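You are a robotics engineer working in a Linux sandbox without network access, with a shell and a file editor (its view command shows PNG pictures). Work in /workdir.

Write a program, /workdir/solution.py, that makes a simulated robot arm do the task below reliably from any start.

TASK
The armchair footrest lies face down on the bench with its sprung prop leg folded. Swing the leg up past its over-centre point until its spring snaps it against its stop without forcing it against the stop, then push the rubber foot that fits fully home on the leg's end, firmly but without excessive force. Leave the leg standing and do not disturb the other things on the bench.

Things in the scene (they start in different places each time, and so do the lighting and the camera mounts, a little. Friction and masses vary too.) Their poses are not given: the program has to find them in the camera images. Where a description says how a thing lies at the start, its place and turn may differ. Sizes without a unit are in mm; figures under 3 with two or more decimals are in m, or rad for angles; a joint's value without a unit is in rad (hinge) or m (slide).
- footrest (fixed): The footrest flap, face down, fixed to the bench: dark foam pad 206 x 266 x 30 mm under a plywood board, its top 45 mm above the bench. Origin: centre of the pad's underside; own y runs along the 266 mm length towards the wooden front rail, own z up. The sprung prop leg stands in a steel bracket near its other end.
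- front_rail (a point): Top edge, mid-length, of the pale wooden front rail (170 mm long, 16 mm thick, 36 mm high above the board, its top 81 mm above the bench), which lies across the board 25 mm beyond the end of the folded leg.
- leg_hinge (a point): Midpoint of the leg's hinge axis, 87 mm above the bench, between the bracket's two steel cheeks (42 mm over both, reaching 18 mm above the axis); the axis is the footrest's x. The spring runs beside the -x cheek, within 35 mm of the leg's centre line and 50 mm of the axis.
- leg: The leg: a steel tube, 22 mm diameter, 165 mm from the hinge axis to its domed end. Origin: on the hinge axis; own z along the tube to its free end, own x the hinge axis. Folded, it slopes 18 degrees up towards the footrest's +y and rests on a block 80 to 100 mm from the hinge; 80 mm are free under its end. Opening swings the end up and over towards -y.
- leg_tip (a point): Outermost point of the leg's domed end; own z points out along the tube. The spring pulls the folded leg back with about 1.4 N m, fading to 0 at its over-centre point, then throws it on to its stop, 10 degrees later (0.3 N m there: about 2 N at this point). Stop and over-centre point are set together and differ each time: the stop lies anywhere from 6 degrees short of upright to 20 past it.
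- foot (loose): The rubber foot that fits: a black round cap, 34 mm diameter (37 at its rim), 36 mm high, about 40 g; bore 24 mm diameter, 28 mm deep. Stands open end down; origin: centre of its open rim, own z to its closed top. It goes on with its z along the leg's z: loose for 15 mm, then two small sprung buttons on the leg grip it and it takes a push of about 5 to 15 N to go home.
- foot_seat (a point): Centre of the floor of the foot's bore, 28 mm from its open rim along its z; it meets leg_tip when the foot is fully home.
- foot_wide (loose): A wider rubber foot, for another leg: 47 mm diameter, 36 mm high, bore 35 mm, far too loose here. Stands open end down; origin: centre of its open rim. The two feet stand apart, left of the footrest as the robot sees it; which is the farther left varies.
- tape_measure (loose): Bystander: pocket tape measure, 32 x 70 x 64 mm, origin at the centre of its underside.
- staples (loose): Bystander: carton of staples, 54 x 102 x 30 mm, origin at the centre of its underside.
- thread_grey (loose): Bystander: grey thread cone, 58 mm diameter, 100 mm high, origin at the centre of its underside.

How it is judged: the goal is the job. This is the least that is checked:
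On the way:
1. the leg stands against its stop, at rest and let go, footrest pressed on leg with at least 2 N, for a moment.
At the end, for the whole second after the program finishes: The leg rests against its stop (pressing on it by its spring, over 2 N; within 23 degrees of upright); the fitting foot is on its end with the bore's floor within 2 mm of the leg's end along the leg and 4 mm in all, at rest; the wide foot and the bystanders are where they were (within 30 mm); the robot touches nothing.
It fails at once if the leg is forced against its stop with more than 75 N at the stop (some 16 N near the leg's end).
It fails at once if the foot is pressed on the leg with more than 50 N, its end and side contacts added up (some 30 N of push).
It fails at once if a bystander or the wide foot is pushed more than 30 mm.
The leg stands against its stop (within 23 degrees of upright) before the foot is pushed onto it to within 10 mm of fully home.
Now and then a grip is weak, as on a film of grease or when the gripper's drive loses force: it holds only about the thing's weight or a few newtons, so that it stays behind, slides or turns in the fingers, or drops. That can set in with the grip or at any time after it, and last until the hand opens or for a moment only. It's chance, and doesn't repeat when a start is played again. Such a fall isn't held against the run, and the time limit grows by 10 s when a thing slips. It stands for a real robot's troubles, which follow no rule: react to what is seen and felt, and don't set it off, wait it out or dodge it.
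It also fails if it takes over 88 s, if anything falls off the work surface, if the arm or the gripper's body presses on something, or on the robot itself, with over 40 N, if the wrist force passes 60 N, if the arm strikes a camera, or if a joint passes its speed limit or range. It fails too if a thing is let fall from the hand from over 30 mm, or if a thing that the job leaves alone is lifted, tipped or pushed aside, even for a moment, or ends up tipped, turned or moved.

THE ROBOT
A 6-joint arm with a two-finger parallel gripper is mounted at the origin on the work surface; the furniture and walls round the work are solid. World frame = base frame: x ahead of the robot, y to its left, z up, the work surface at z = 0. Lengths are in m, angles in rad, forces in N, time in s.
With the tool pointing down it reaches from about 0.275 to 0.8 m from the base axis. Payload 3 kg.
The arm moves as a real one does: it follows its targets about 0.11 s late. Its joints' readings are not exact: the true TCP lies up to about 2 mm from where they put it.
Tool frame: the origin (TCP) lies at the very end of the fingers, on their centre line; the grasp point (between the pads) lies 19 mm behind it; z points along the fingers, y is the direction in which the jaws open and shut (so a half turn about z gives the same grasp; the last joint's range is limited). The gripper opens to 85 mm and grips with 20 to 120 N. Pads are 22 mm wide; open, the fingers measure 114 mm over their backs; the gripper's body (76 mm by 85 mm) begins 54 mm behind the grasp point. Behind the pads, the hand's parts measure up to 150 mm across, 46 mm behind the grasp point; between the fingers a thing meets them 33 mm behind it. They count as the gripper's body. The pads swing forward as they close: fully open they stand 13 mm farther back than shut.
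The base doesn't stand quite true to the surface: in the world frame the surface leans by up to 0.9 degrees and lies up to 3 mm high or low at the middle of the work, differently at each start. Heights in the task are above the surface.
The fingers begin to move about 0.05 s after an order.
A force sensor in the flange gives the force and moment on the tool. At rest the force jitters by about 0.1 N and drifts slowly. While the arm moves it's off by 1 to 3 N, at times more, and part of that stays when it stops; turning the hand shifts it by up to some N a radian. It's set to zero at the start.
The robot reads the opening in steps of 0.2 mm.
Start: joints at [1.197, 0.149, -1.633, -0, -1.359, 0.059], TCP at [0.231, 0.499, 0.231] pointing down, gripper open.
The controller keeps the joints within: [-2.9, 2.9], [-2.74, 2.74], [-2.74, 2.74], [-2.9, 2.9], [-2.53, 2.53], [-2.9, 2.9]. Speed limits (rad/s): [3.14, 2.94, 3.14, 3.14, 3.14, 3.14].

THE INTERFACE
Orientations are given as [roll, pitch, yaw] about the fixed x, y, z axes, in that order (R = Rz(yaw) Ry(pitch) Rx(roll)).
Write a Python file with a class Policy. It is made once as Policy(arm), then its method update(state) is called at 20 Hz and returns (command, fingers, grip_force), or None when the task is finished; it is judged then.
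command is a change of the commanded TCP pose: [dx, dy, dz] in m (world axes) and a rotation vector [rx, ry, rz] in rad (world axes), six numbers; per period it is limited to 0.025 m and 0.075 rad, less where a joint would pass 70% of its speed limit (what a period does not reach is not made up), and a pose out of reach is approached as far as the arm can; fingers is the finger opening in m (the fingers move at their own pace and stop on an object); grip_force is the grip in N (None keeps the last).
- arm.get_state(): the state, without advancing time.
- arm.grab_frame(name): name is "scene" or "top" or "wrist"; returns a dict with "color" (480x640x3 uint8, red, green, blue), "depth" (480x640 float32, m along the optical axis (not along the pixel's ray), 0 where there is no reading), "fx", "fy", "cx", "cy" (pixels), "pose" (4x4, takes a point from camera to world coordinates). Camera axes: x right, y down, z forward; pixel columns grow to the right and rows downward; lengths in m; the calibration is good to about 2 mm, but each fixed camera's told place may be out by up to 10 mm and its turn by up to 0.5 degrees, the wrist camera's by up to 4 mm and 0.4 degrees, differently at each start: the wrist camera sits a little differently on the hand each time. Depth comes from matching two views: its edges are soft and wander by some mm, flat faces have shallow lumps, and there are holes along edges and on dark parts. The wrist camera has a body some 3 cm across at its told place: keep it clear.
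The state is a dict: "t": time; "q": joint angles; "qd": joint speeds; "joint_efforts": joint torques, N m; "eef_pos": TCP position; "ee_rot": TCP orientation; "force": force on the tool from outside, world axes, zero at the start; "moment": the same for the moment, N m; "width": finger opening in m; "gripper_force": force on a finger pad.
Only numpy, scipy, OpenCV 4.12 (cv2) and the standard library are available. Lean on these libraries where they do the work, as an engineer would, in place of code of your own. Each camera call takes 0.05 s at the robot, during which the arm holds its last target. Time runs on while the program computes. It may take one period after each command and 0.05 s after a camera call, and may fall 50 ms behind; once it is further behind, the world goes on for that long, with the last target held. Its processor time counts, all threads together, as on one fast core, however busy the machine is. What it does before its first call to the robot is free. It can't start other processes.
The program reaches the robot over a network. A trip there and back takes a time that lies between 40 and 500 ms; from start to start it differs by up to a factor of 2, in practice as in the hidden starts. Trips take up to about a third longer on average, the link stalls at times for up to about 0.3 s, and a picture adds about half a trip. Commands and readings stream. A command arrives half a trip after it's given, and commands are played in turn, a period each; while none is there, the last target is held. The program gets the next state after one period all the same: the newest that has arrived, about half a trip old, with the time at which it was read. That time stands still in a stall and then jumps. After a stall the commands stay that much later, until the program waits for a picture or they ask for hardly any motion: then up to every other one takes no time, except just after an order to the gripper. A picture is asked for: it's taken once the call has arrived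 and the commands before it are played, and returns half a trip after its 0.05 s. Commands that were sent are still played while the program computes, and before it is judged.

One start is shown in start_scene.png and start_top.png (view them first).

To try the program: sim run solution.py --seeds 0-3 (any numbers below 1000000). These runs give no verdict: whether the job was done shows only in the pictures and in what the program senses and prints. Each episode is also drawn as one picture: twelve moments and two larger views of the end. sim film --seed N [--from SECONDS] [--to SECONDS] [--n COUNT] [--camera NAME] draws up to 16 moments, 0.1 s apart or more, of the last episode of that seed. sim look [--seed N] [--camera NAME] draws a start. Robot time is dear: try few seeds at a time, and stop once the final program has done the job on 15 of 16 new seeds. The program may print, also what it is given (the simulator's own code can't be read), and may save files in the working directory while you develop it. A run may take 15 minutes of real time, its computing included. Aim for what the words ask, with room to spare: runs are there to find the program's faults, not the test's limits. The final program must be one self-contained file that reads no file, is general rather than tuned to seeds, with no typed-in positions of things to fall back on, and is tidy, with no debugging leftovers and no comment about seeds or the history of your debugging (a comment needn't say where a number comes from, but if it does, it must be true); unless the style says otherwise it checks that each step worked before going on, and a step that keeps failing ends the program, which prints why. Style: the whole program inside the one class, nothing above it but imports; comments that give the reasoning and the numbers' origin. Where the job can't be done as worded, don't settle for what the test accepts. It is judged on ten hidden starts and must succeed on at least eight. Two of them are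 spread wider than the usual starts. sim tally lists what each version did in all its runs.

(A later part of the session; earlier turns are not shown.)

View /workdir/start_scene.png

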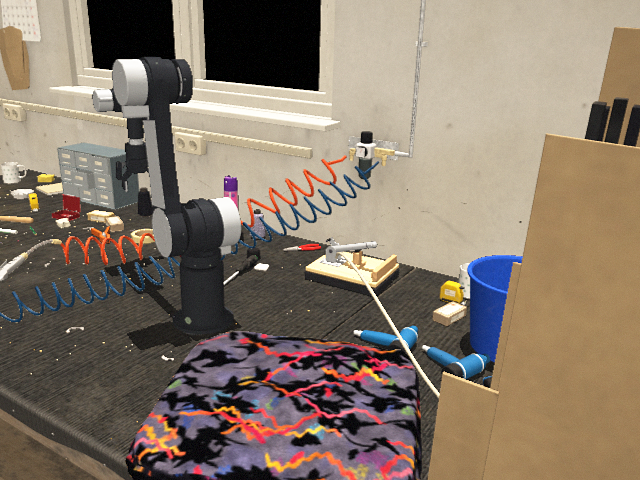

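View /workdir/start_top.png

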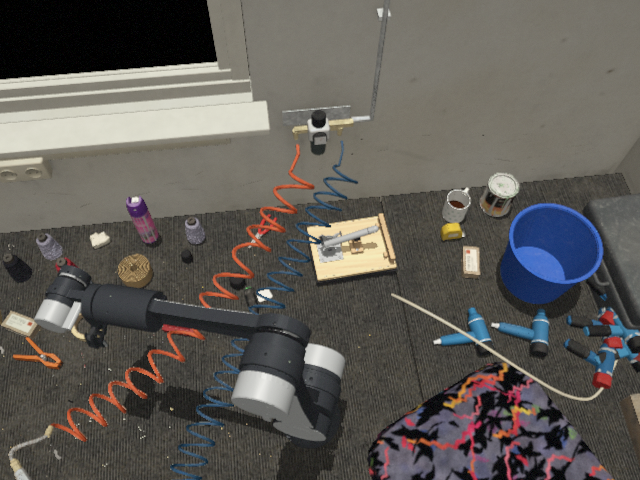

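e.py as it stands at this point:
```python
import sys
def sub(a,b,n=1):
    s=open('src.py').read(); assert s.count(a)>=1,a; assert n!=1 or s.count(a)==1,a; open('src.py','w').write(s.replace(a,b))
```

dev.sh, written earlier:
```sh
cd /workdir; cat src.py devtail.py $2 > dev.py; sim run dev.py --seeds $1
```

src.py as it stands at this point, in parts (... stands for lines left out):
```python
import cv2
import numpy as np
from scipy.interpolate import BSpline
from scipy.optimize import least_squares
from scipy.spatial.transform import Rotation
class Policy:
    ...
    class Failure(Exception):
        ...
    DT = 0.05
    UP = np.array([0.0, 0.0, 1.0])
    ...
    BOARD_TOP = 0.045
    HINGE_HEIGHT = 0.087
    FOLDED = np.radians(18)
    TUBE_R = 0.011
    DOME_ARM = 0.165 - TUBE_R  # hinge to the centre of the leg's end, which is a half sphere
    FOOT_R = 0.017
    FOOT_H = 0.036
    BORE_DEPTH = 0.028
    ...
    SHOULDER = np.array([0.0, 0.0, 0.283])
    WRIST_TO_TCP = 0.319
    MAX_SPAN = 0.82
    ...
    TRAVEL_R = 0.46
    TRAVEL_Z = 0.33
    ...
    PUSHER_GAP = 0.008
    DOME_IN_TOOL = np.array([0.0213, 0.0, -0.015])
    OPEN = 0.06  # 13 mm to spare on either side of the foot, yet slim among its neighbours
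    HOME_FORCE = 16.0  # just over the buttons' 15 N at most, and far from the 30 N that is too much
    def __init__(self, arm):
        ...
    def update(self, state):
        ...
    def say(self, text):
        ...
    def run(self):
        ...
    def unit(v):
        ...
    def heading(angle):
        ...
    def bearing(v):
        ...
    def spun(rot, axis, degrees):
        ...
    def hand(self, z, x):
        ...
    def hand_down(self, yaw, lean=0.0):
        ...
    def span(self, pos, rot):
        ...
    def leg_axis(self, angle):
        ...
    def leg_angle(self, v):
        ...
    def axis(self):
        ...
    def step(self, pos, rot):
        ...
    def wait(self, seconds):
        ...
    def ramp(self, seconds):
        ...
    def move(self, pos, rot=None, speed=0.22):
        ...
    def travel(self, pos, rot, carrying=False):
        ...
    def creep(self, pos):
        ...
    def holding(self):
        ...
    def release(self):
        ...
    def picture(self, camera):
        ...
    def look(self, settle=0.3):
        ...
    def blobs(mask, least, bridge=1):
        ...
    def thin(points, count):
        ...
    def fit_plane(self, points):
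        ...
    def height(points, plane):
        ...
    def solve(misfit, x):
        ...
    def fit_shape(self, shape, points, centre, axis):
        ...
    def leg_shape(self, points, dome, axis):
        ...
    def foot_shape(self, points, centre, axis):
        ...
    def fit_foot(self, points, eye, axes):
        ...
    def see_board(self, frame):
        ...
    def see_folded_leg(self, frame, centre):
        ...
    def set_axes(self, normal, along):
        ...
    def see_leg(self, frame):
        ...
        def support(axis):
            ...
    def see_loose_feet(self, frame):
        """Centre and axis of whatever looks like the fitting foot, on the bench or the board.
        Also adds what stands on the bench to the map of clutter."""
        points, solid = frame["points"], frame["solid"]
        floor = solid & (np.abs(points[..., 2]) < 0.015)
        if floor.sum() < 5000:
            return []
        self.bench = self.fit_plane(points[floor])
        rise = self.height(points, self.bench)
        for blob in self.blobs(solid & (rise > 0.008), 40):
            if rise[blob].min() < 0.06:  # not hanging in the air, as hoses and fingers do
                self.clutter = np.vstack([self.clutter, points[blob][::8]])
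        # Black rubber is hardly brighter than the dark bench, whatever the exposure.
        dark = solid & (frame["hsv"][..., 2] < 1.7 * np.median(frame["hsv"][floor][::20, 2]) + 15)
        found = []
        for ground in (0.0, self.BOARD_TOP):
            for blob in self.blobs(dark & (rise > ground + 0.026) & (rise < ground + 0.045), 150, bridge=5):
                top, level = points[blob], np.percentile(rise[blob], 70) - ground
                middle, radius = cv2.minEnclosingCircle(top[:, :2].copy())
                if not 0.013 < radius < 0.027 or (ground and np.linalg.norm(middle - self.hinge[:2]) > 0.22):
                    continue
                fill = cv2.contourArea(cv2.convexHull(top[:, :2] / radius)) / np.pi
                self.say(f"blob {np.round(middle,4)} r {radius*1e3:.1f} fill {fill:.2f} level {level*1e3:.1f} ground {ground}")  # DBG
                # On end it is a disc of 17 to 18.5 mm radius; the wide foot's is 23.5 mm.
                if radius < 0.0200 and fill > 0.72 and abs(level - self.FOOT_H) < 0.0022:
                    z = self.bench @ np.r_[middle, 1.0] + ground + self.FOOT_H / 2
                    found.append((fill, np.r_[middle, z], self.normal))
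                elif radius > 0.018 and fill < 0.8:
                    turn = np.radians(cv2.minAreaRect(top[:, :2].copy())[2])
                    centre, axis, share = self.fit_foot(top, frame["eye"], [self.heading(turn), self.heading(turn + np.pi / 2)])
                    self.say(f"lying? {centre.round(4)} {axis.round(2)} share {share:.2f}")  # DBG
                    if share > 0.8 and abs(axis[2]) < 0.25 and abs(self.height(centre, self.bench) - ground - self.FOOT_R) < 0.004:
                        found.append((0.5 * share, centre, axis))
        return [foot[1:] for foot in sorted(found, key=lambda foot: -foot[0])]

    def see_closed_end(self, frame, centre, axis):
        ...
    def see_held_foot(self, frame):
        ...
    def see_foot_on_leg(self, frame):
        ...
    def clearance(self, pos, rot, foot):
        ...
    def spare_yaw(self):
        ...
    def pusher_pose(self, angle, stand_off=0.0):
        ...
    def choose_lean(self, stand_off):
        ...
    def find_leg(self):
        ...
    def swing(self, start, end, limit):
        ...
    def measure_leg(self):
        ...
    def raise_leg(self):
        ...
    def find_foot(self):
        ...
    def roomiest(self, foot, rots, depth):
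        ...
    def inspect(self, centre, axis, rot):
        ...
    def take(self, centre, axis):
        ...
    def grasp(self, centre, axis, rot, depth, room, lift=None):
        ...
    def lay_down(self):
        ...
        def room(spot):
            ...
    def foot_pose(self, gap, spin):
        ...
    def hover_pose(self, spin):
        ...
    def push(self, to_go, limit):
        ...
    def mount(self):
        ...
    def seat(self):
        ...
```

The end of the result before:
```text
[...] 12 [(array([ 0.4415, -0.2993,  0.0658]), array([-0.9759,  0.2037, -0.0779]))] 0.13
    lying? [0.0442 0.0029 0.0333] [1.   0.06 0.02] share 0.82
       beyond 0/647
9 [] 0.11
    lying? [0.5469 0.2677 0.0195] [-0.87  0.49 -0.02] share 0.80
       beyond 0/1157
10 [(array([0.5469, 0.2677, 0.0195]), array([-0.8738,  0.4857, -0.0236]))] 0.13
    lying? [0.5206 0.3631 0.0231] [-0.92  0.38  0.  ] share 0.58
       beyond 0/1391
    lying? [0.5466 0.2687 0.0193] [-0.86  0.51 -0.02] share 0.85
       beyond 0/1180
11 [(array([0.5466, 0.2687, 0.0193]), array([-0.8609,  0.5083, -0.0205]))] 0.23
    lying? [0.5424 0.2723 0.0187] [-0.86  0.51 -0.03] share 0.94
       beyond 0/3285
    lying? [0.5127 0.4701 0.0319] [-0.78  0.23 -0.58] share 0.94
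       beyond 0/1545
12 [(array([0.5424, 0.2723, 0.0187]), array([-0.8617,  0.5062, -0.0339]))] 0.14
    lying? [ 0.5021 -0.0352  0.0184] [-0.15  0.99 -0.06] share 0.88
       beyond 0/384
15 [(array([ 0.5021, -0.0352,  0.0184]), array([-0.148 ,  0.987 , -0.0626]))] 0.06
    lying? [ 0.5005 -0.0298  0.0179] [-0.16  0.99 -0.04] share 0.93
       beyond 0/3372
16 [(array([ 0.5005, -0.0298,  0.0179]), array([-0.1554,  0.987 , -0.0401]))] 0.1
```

```bash
cd /workdir; python3 - <<'E'
from e import sub
sub("beyond < 0.06 * len","beyond < 0.03 * len")
sub("                elif radius > 0.018 and fill < 0.8:\n","                elif self.held and radius > 0.018 and fill < 0.8:  # once handled, it may lie on its side\n")
E
for a in "late 14" "push 15" "early 16" "mid 12"; do set -- $a; sed "s/@MODE@/$1/" inj.py > i.py; sh dev.sh $2 i.py | grep -v "blob\|drawn\|\] leg \|beyond\|board \|share 0.[0-6].$"; done
```

```text
seed 14: stopped at 53.45 s: the force at the wrist passed 60 N (53.45 s, 0.49 s of it while the program computed)
  peaks (forces smoothed over 0.04 s; joint_speed as a share of its limit): {'wrist_N': 60.46, 'joint_speed': 0.41}
  printed:
    [  5.1 s] hinge [ 0.4546 -0.1148  0.0876] centre [ 0.471 -0.179  0.045] yaw 102.1 top 102.4 lean (58, 18)
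    [ 15.9 s] the leg stands at 102 degrees
    [ 18.2 s] room [-0.001 -0.008  0.011 -0.012  0.017  0.02  -0.011  0.02   0.    -0.001
     -0.008  0.003 -0.012  0.003  0.003 -0.011  0.003  0.   ]
    [ 19.9 s] end: 25 -0.0003
    [ 19.9 s] room [-0.    -0.009  0.01  -0.013  0.016  0.02  -0.011  0.02  -0.001 -0.
     -0.009  0.003 -0.013  0.003  0.003 -0.011  0.003 -0.001]
    [ 23.8 s] held [-1.   2.1 -4.7] tilt 11.0 0.2 share 0.91 n 6665 w 31.6 gf 69
    INJECT 26.7167 [ 0.44489347 -0.0834923   0.31594817]
    [ 27.3 s] held [ 2.7 -6.7 12.1] tilt -26.2 -35.0 share 0.23 n 2112 w 21.0 gf 0
    [ 27.3 s] the foot has dropped
    [ 29.1 s] lying? [ 0.5168 -0.5191  0.0365] [-0.62  0.79  0.04] share 0.82
    [ 35.3 s] lying? [0.3969 0.1412 0.0155] [ 0.96  0.26 -0.04] share 0.76
    [ 35.3 s] lying? [0.3534 0.1339 0.011 ] [0.96 0.1  0.26] share 0.84
    [ 40.4 s] lying? [0.4003 0.1423 0.0151] [-1.   -0.05  0.08] share 0.77
    [ 40.4 s] lying? [0.3564 0.1341 0.0113] [0.97 0.13 0.2 ] share 0.82
    [ 43.6 s] lying? [0.5105 0.4684 0.0319] [ 0.34  0.94 -0.05] share 0.76
    [ 43.6 s] lying? [0.3854 0.1402 0.0144] [0.98 0.18 0.05] share 0.71
    [ 45.9 s] lying? [0.397  0.1417 0.0156] [ 0.96  0.28 -0.05] share 0.80
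    [ 47.7 s] lying? [0.3967 0.1422 0.0144] [ 1.    0.03 -0.04] share 0.78
    [ 47.7 s] lying? [0.3554 0.1348 0.0102] [0.95 0.14 0.27] share 0.83
    [ 50.7 s] lying? [ 0.5137 -0.5174  0.0351] [0.79 0.61 0.02] share 0.79
    [ 50.7 s] lying? [ 0.5521 -0.2973  0.075 ] [0.92 0.21 0.33] share 0.71
1 run
seed 15: ran (27.01 s, 0.05 s of it while the program computed)
  peaks (forces smoothed over 0.04 s; joint_speed as a share of its limit): {'wrist_N': 11.16, 'joint_speed': 0.37}
  printed:
    [  5.4 s] hinge [ 0.4979 -0.219   0.0839] centre [ 0.485 -0.284  0.045] yaw 74.5 top 74.4 lean (58, 18)
    [ 15.5 s] the leg stands at 99 degrees
    [ 25.7 s] giving up: the fitting foot is nowhere to be seen
    saved /workdir/data/r_415717.pkl qmin [-1.05 -0.48 -2.   -0.04 -1.57 -2.45] qmax [ 1.22  0.47 -1.51  0.67 -0.99  0.08] weak []
1 run
seed 16: stopped at 88.00 s: out of time (88.0 s, 0.84 s of it while the program computed)
  peaks (forces smoothed over 0.04 s; joint_speed as a share of its limit): {'wrist_N': 12.52, 'joint_speed': 0.37}
  printed:
    [  5.7 s] hinge [ 0.5668 -0.2164  0.0911] centre [ 0.566 -0.302  0.045] yaw 84.4 top 85.6 lean (58, 18)
    [ 16.4 s] the leg stands at 101 degrees
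    [ 19.2 s] room [ 0.009  0.004  0.017 -0.002  0.02   0.02  -0.014  0.019 -0.019  0.003
      0.003  0.003 -0.002  0.003  0.003 -0.014  0.003 -0.019]
    [ 20.9 s] end: 25 0.0001
    [ 20.9 s] room [ 0.01   0.005  0.018 -0.002  0.02   0.02  -0.014  0.02  -0.019  0.003
      0.003  0.003 -0.002  0.003  0.003 -0.014  0.003 -0.019]
    [ 24.8 s] held [-0.3  0.8 -5. ] tilt 10.1 0.8 share 0.91 n 6725 w 31.2 gf 69
    INJECT 25.7083 [0.53992295 0.25438211 0.11609953]
    [ 26.3 s] the foot has dropped
    [ 27.1 s] room [-0.002  0.    -0.006  0.001 -0.008 -0.005  0.     0.004  0.002  0.
      0.001 -0.002  0.001 -0.003 -0.002  0.001  0.003  0.002]
    [ 29.8 s] lying? [0.3652 0.1383 0.0205] [1.   0.09 0.02] share 0.96
    [ 33.8 s] lying? [ 0.5496 -0.4131  0.0809] [-1.    0.06 -0.05] share 0.75
    [ 44.4 s] room [-0.006 -0.001 -0.008  0.    -0.009 -0.004 -0.001  0.005  0.    -0.002
     -0.    -0.005  0.    -0.006 -0.003 -0.     0.003  0.001]
    [ 48.0 s] lying? [0.3667 0.139  0.0216] [0.95 0.24 0.22] share 0.94
    [ 52.0 s] lying? [ 0.55   -0.4128  0.0819] [-1.    0.06  0.08] share 0.77
    [ 62.4 s] room [-0.007 -0.001 -0.009 -0.001 -0.01  -0.005 -0.003  0.003 -0.001 -0.003
     -0.001 -0.005 -0.    -0.006 -0.003 -0.     0.003  0.   ]
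    [ 65.9 s] lying? [0.3646 0.1393 0.0219] [0.96 0.2  0.19] share 0.94
    [ 69.9 s] lying? [ 0.5486 -0.4131  0.0829] [-0.99  0.07  0.09] share 0.71
    [ 80.2 s] room [-0.007 -0.003 -0.01  -0.002 -0.01  -0.005 -0.005 -0.    -0.004 -0.005
     -0.002 -0.005 -0.001 -0.006 -0.004 -0.002 -0.    -0.002]
    [ 86.4 s] lying? [0.3821 0.1398 0.0225] [0.9  0.32 0.29] share 0.88
    [ 87.8 s] lying? [ 0.5485 -0.4126  0.0817] [ 1.   -0.06  0.05] share 0.78
1 run
seed 12: stopped at 88.00 s: out of time (88.0 s, 0.7 s of it while the program computed)
  peaks (forces smoothed over 0.04 s; joint_speed as a share of its limit): {'wrist_N': 12.09, 'joint_speed': 0.42}
  printed:
    [  5.3 s] hinge [ 0.5022 -0.1736  0.0923] centre [ 0.495 -0.246  0.045] yaw 78.8 top 78.3 lean (58, 18)
    [ 14.5 s] the leg stands at 94 degrees
    [ 17.1 s] room [0.02  0.02  0.02  0.02  0.02  0.019 0.02  0.009 0.02  0.003 0.003 0.003
     0.003 0.003 0.003 0.003 0.003 0.003]
    [ 18.8 s] end: 24 0.0001
    [ 18.8 s] room [0.02  0.02  0.02  0.02  0.02  0.018 0.02  0.008 0.02  0.003 0.003 0.003
     0.003 0.003 0.003 0.003 0.003 0.003]
    [ 22.7 s] held [-0.9  0.7 -4.4] tilt 3.2 -0.4 share 0.90 n 7173 w 31.2 gf 69
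    INJECT 24.4917 [0.44273941 0.16517547 0.3199648 ]
    [ 25.1 s] the foot has dropped
    [ 27.7 s] lying? [ 0.511  -0.5222  0.0398] [ 0.6   0.8  -0.05] share 0.86
    [ 27.7 s] lying? [0.3991 0.1407 0.021 ] [ 0.85  0.5  -0.15] share 0.79
    [ 33.5 s] lying? [0.3966 0.1442 0.0183] [0.99 0.11 0.02] share 0.84
    [ 33.5 s] lying? [0.3573 0.1382 0.0146] [0.98 0.05 0.22] share 0.89
    [ 41.0 s] lying? [0.6503 0.4569 0.0279] [0.99 0.07 0.09] share 0.70
    [ 44.0 s] lying? [0.36   0.136  0.0158] [0.96 0.21 0.19] share 0.79
    [ 44.0 s] lying? [ 0.5111 -0.5215  0.0388] [0.61 0.79 0.03] share 0.78
    [ 47.9 s] lying? [0.3977 0.1418 0.0177] [0.99 0.15 0.  ] share 0.85
    [ 49.7 s] lying? [0.4002 0.1448 0.0181] [ 1.    0.05 -0.08] share 0.79
    [ 49.7 s] lying? [0.3584 0.1387 0.0149] [0.97 0.04 0.23] share 0.86
    [ 51.1 s] lying? [0.3978 0.1457 0.0198] [ 0.98 -0.07 -0.19] share 0.72
    [ 52.9 s] lying? [0.6553 0.4524 0.0322] [0.66 0.75 0.07] share 0.81
    [ 52.9 s] lying? [0.3882 0.1454 0.0185] [0.99 0.1  0.07] share 0.81
    [ 57.3 s] lying? [0.3928 0.1433 0.0184] [0.98 0.17 0.02] share 0.74
    [ 57.3 s] lying? [0.6505 0.4572 0.0284] [0.98 0.16 0.08] share 0.76
    [ 60.2 s] lying? [0.3604 0.1361 0.0159] [0.96 0.2  0.2 ] share 0.81
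    [ 60.2 s] lying? [ 0.5108 -0.522   0.0392] [0.61 0.79 0.01] share 0.79
    [ 68.1 s] lying? [0.4004 0.1451 0.0179] [ 1.    0.07 -0.06] share 0.77
    [ 68.1 s] lying? [0.359  0.1385 0.0149] [0.97 0.07 0.24] share 0.89
    [ 69.5 s] lying? [0.3977 0.1461 0.0205] [ 0.99  0.05 -0.15] share 0.76
    [ 71.4 s] lying? [0.3884 0.145  0.0186] [1.   0.07 0.05] share 0.83
    [ 75.8 s] lying? [0.6505 0.4568 0.0275] [0.99 0.14 0.08] share 0.71
    [ 78.7 s] lying? [0.3605 0.1358 0.0157] [-0.96 -0.19 -0.19] share 0.81
    [ 78.7 s] lying? [ 0.5105 -0.5217  0.0405] [0.6  0.8  0.03] share 0.78
    [ 86.6 s] lying? [0.4001 0.1455 0.0181] [-0.99 -0.05  0.09] share 0.75
    [ 86.6 s] lying? [0.3586 0.1383 0.0148] [0.96 0.14 0.24] share 0.85
    [ 87.9 s] lying? [0.3975 0.1457 0.0206] [ 0.97 -0.04 -0.24] share 0.76
1 run
```

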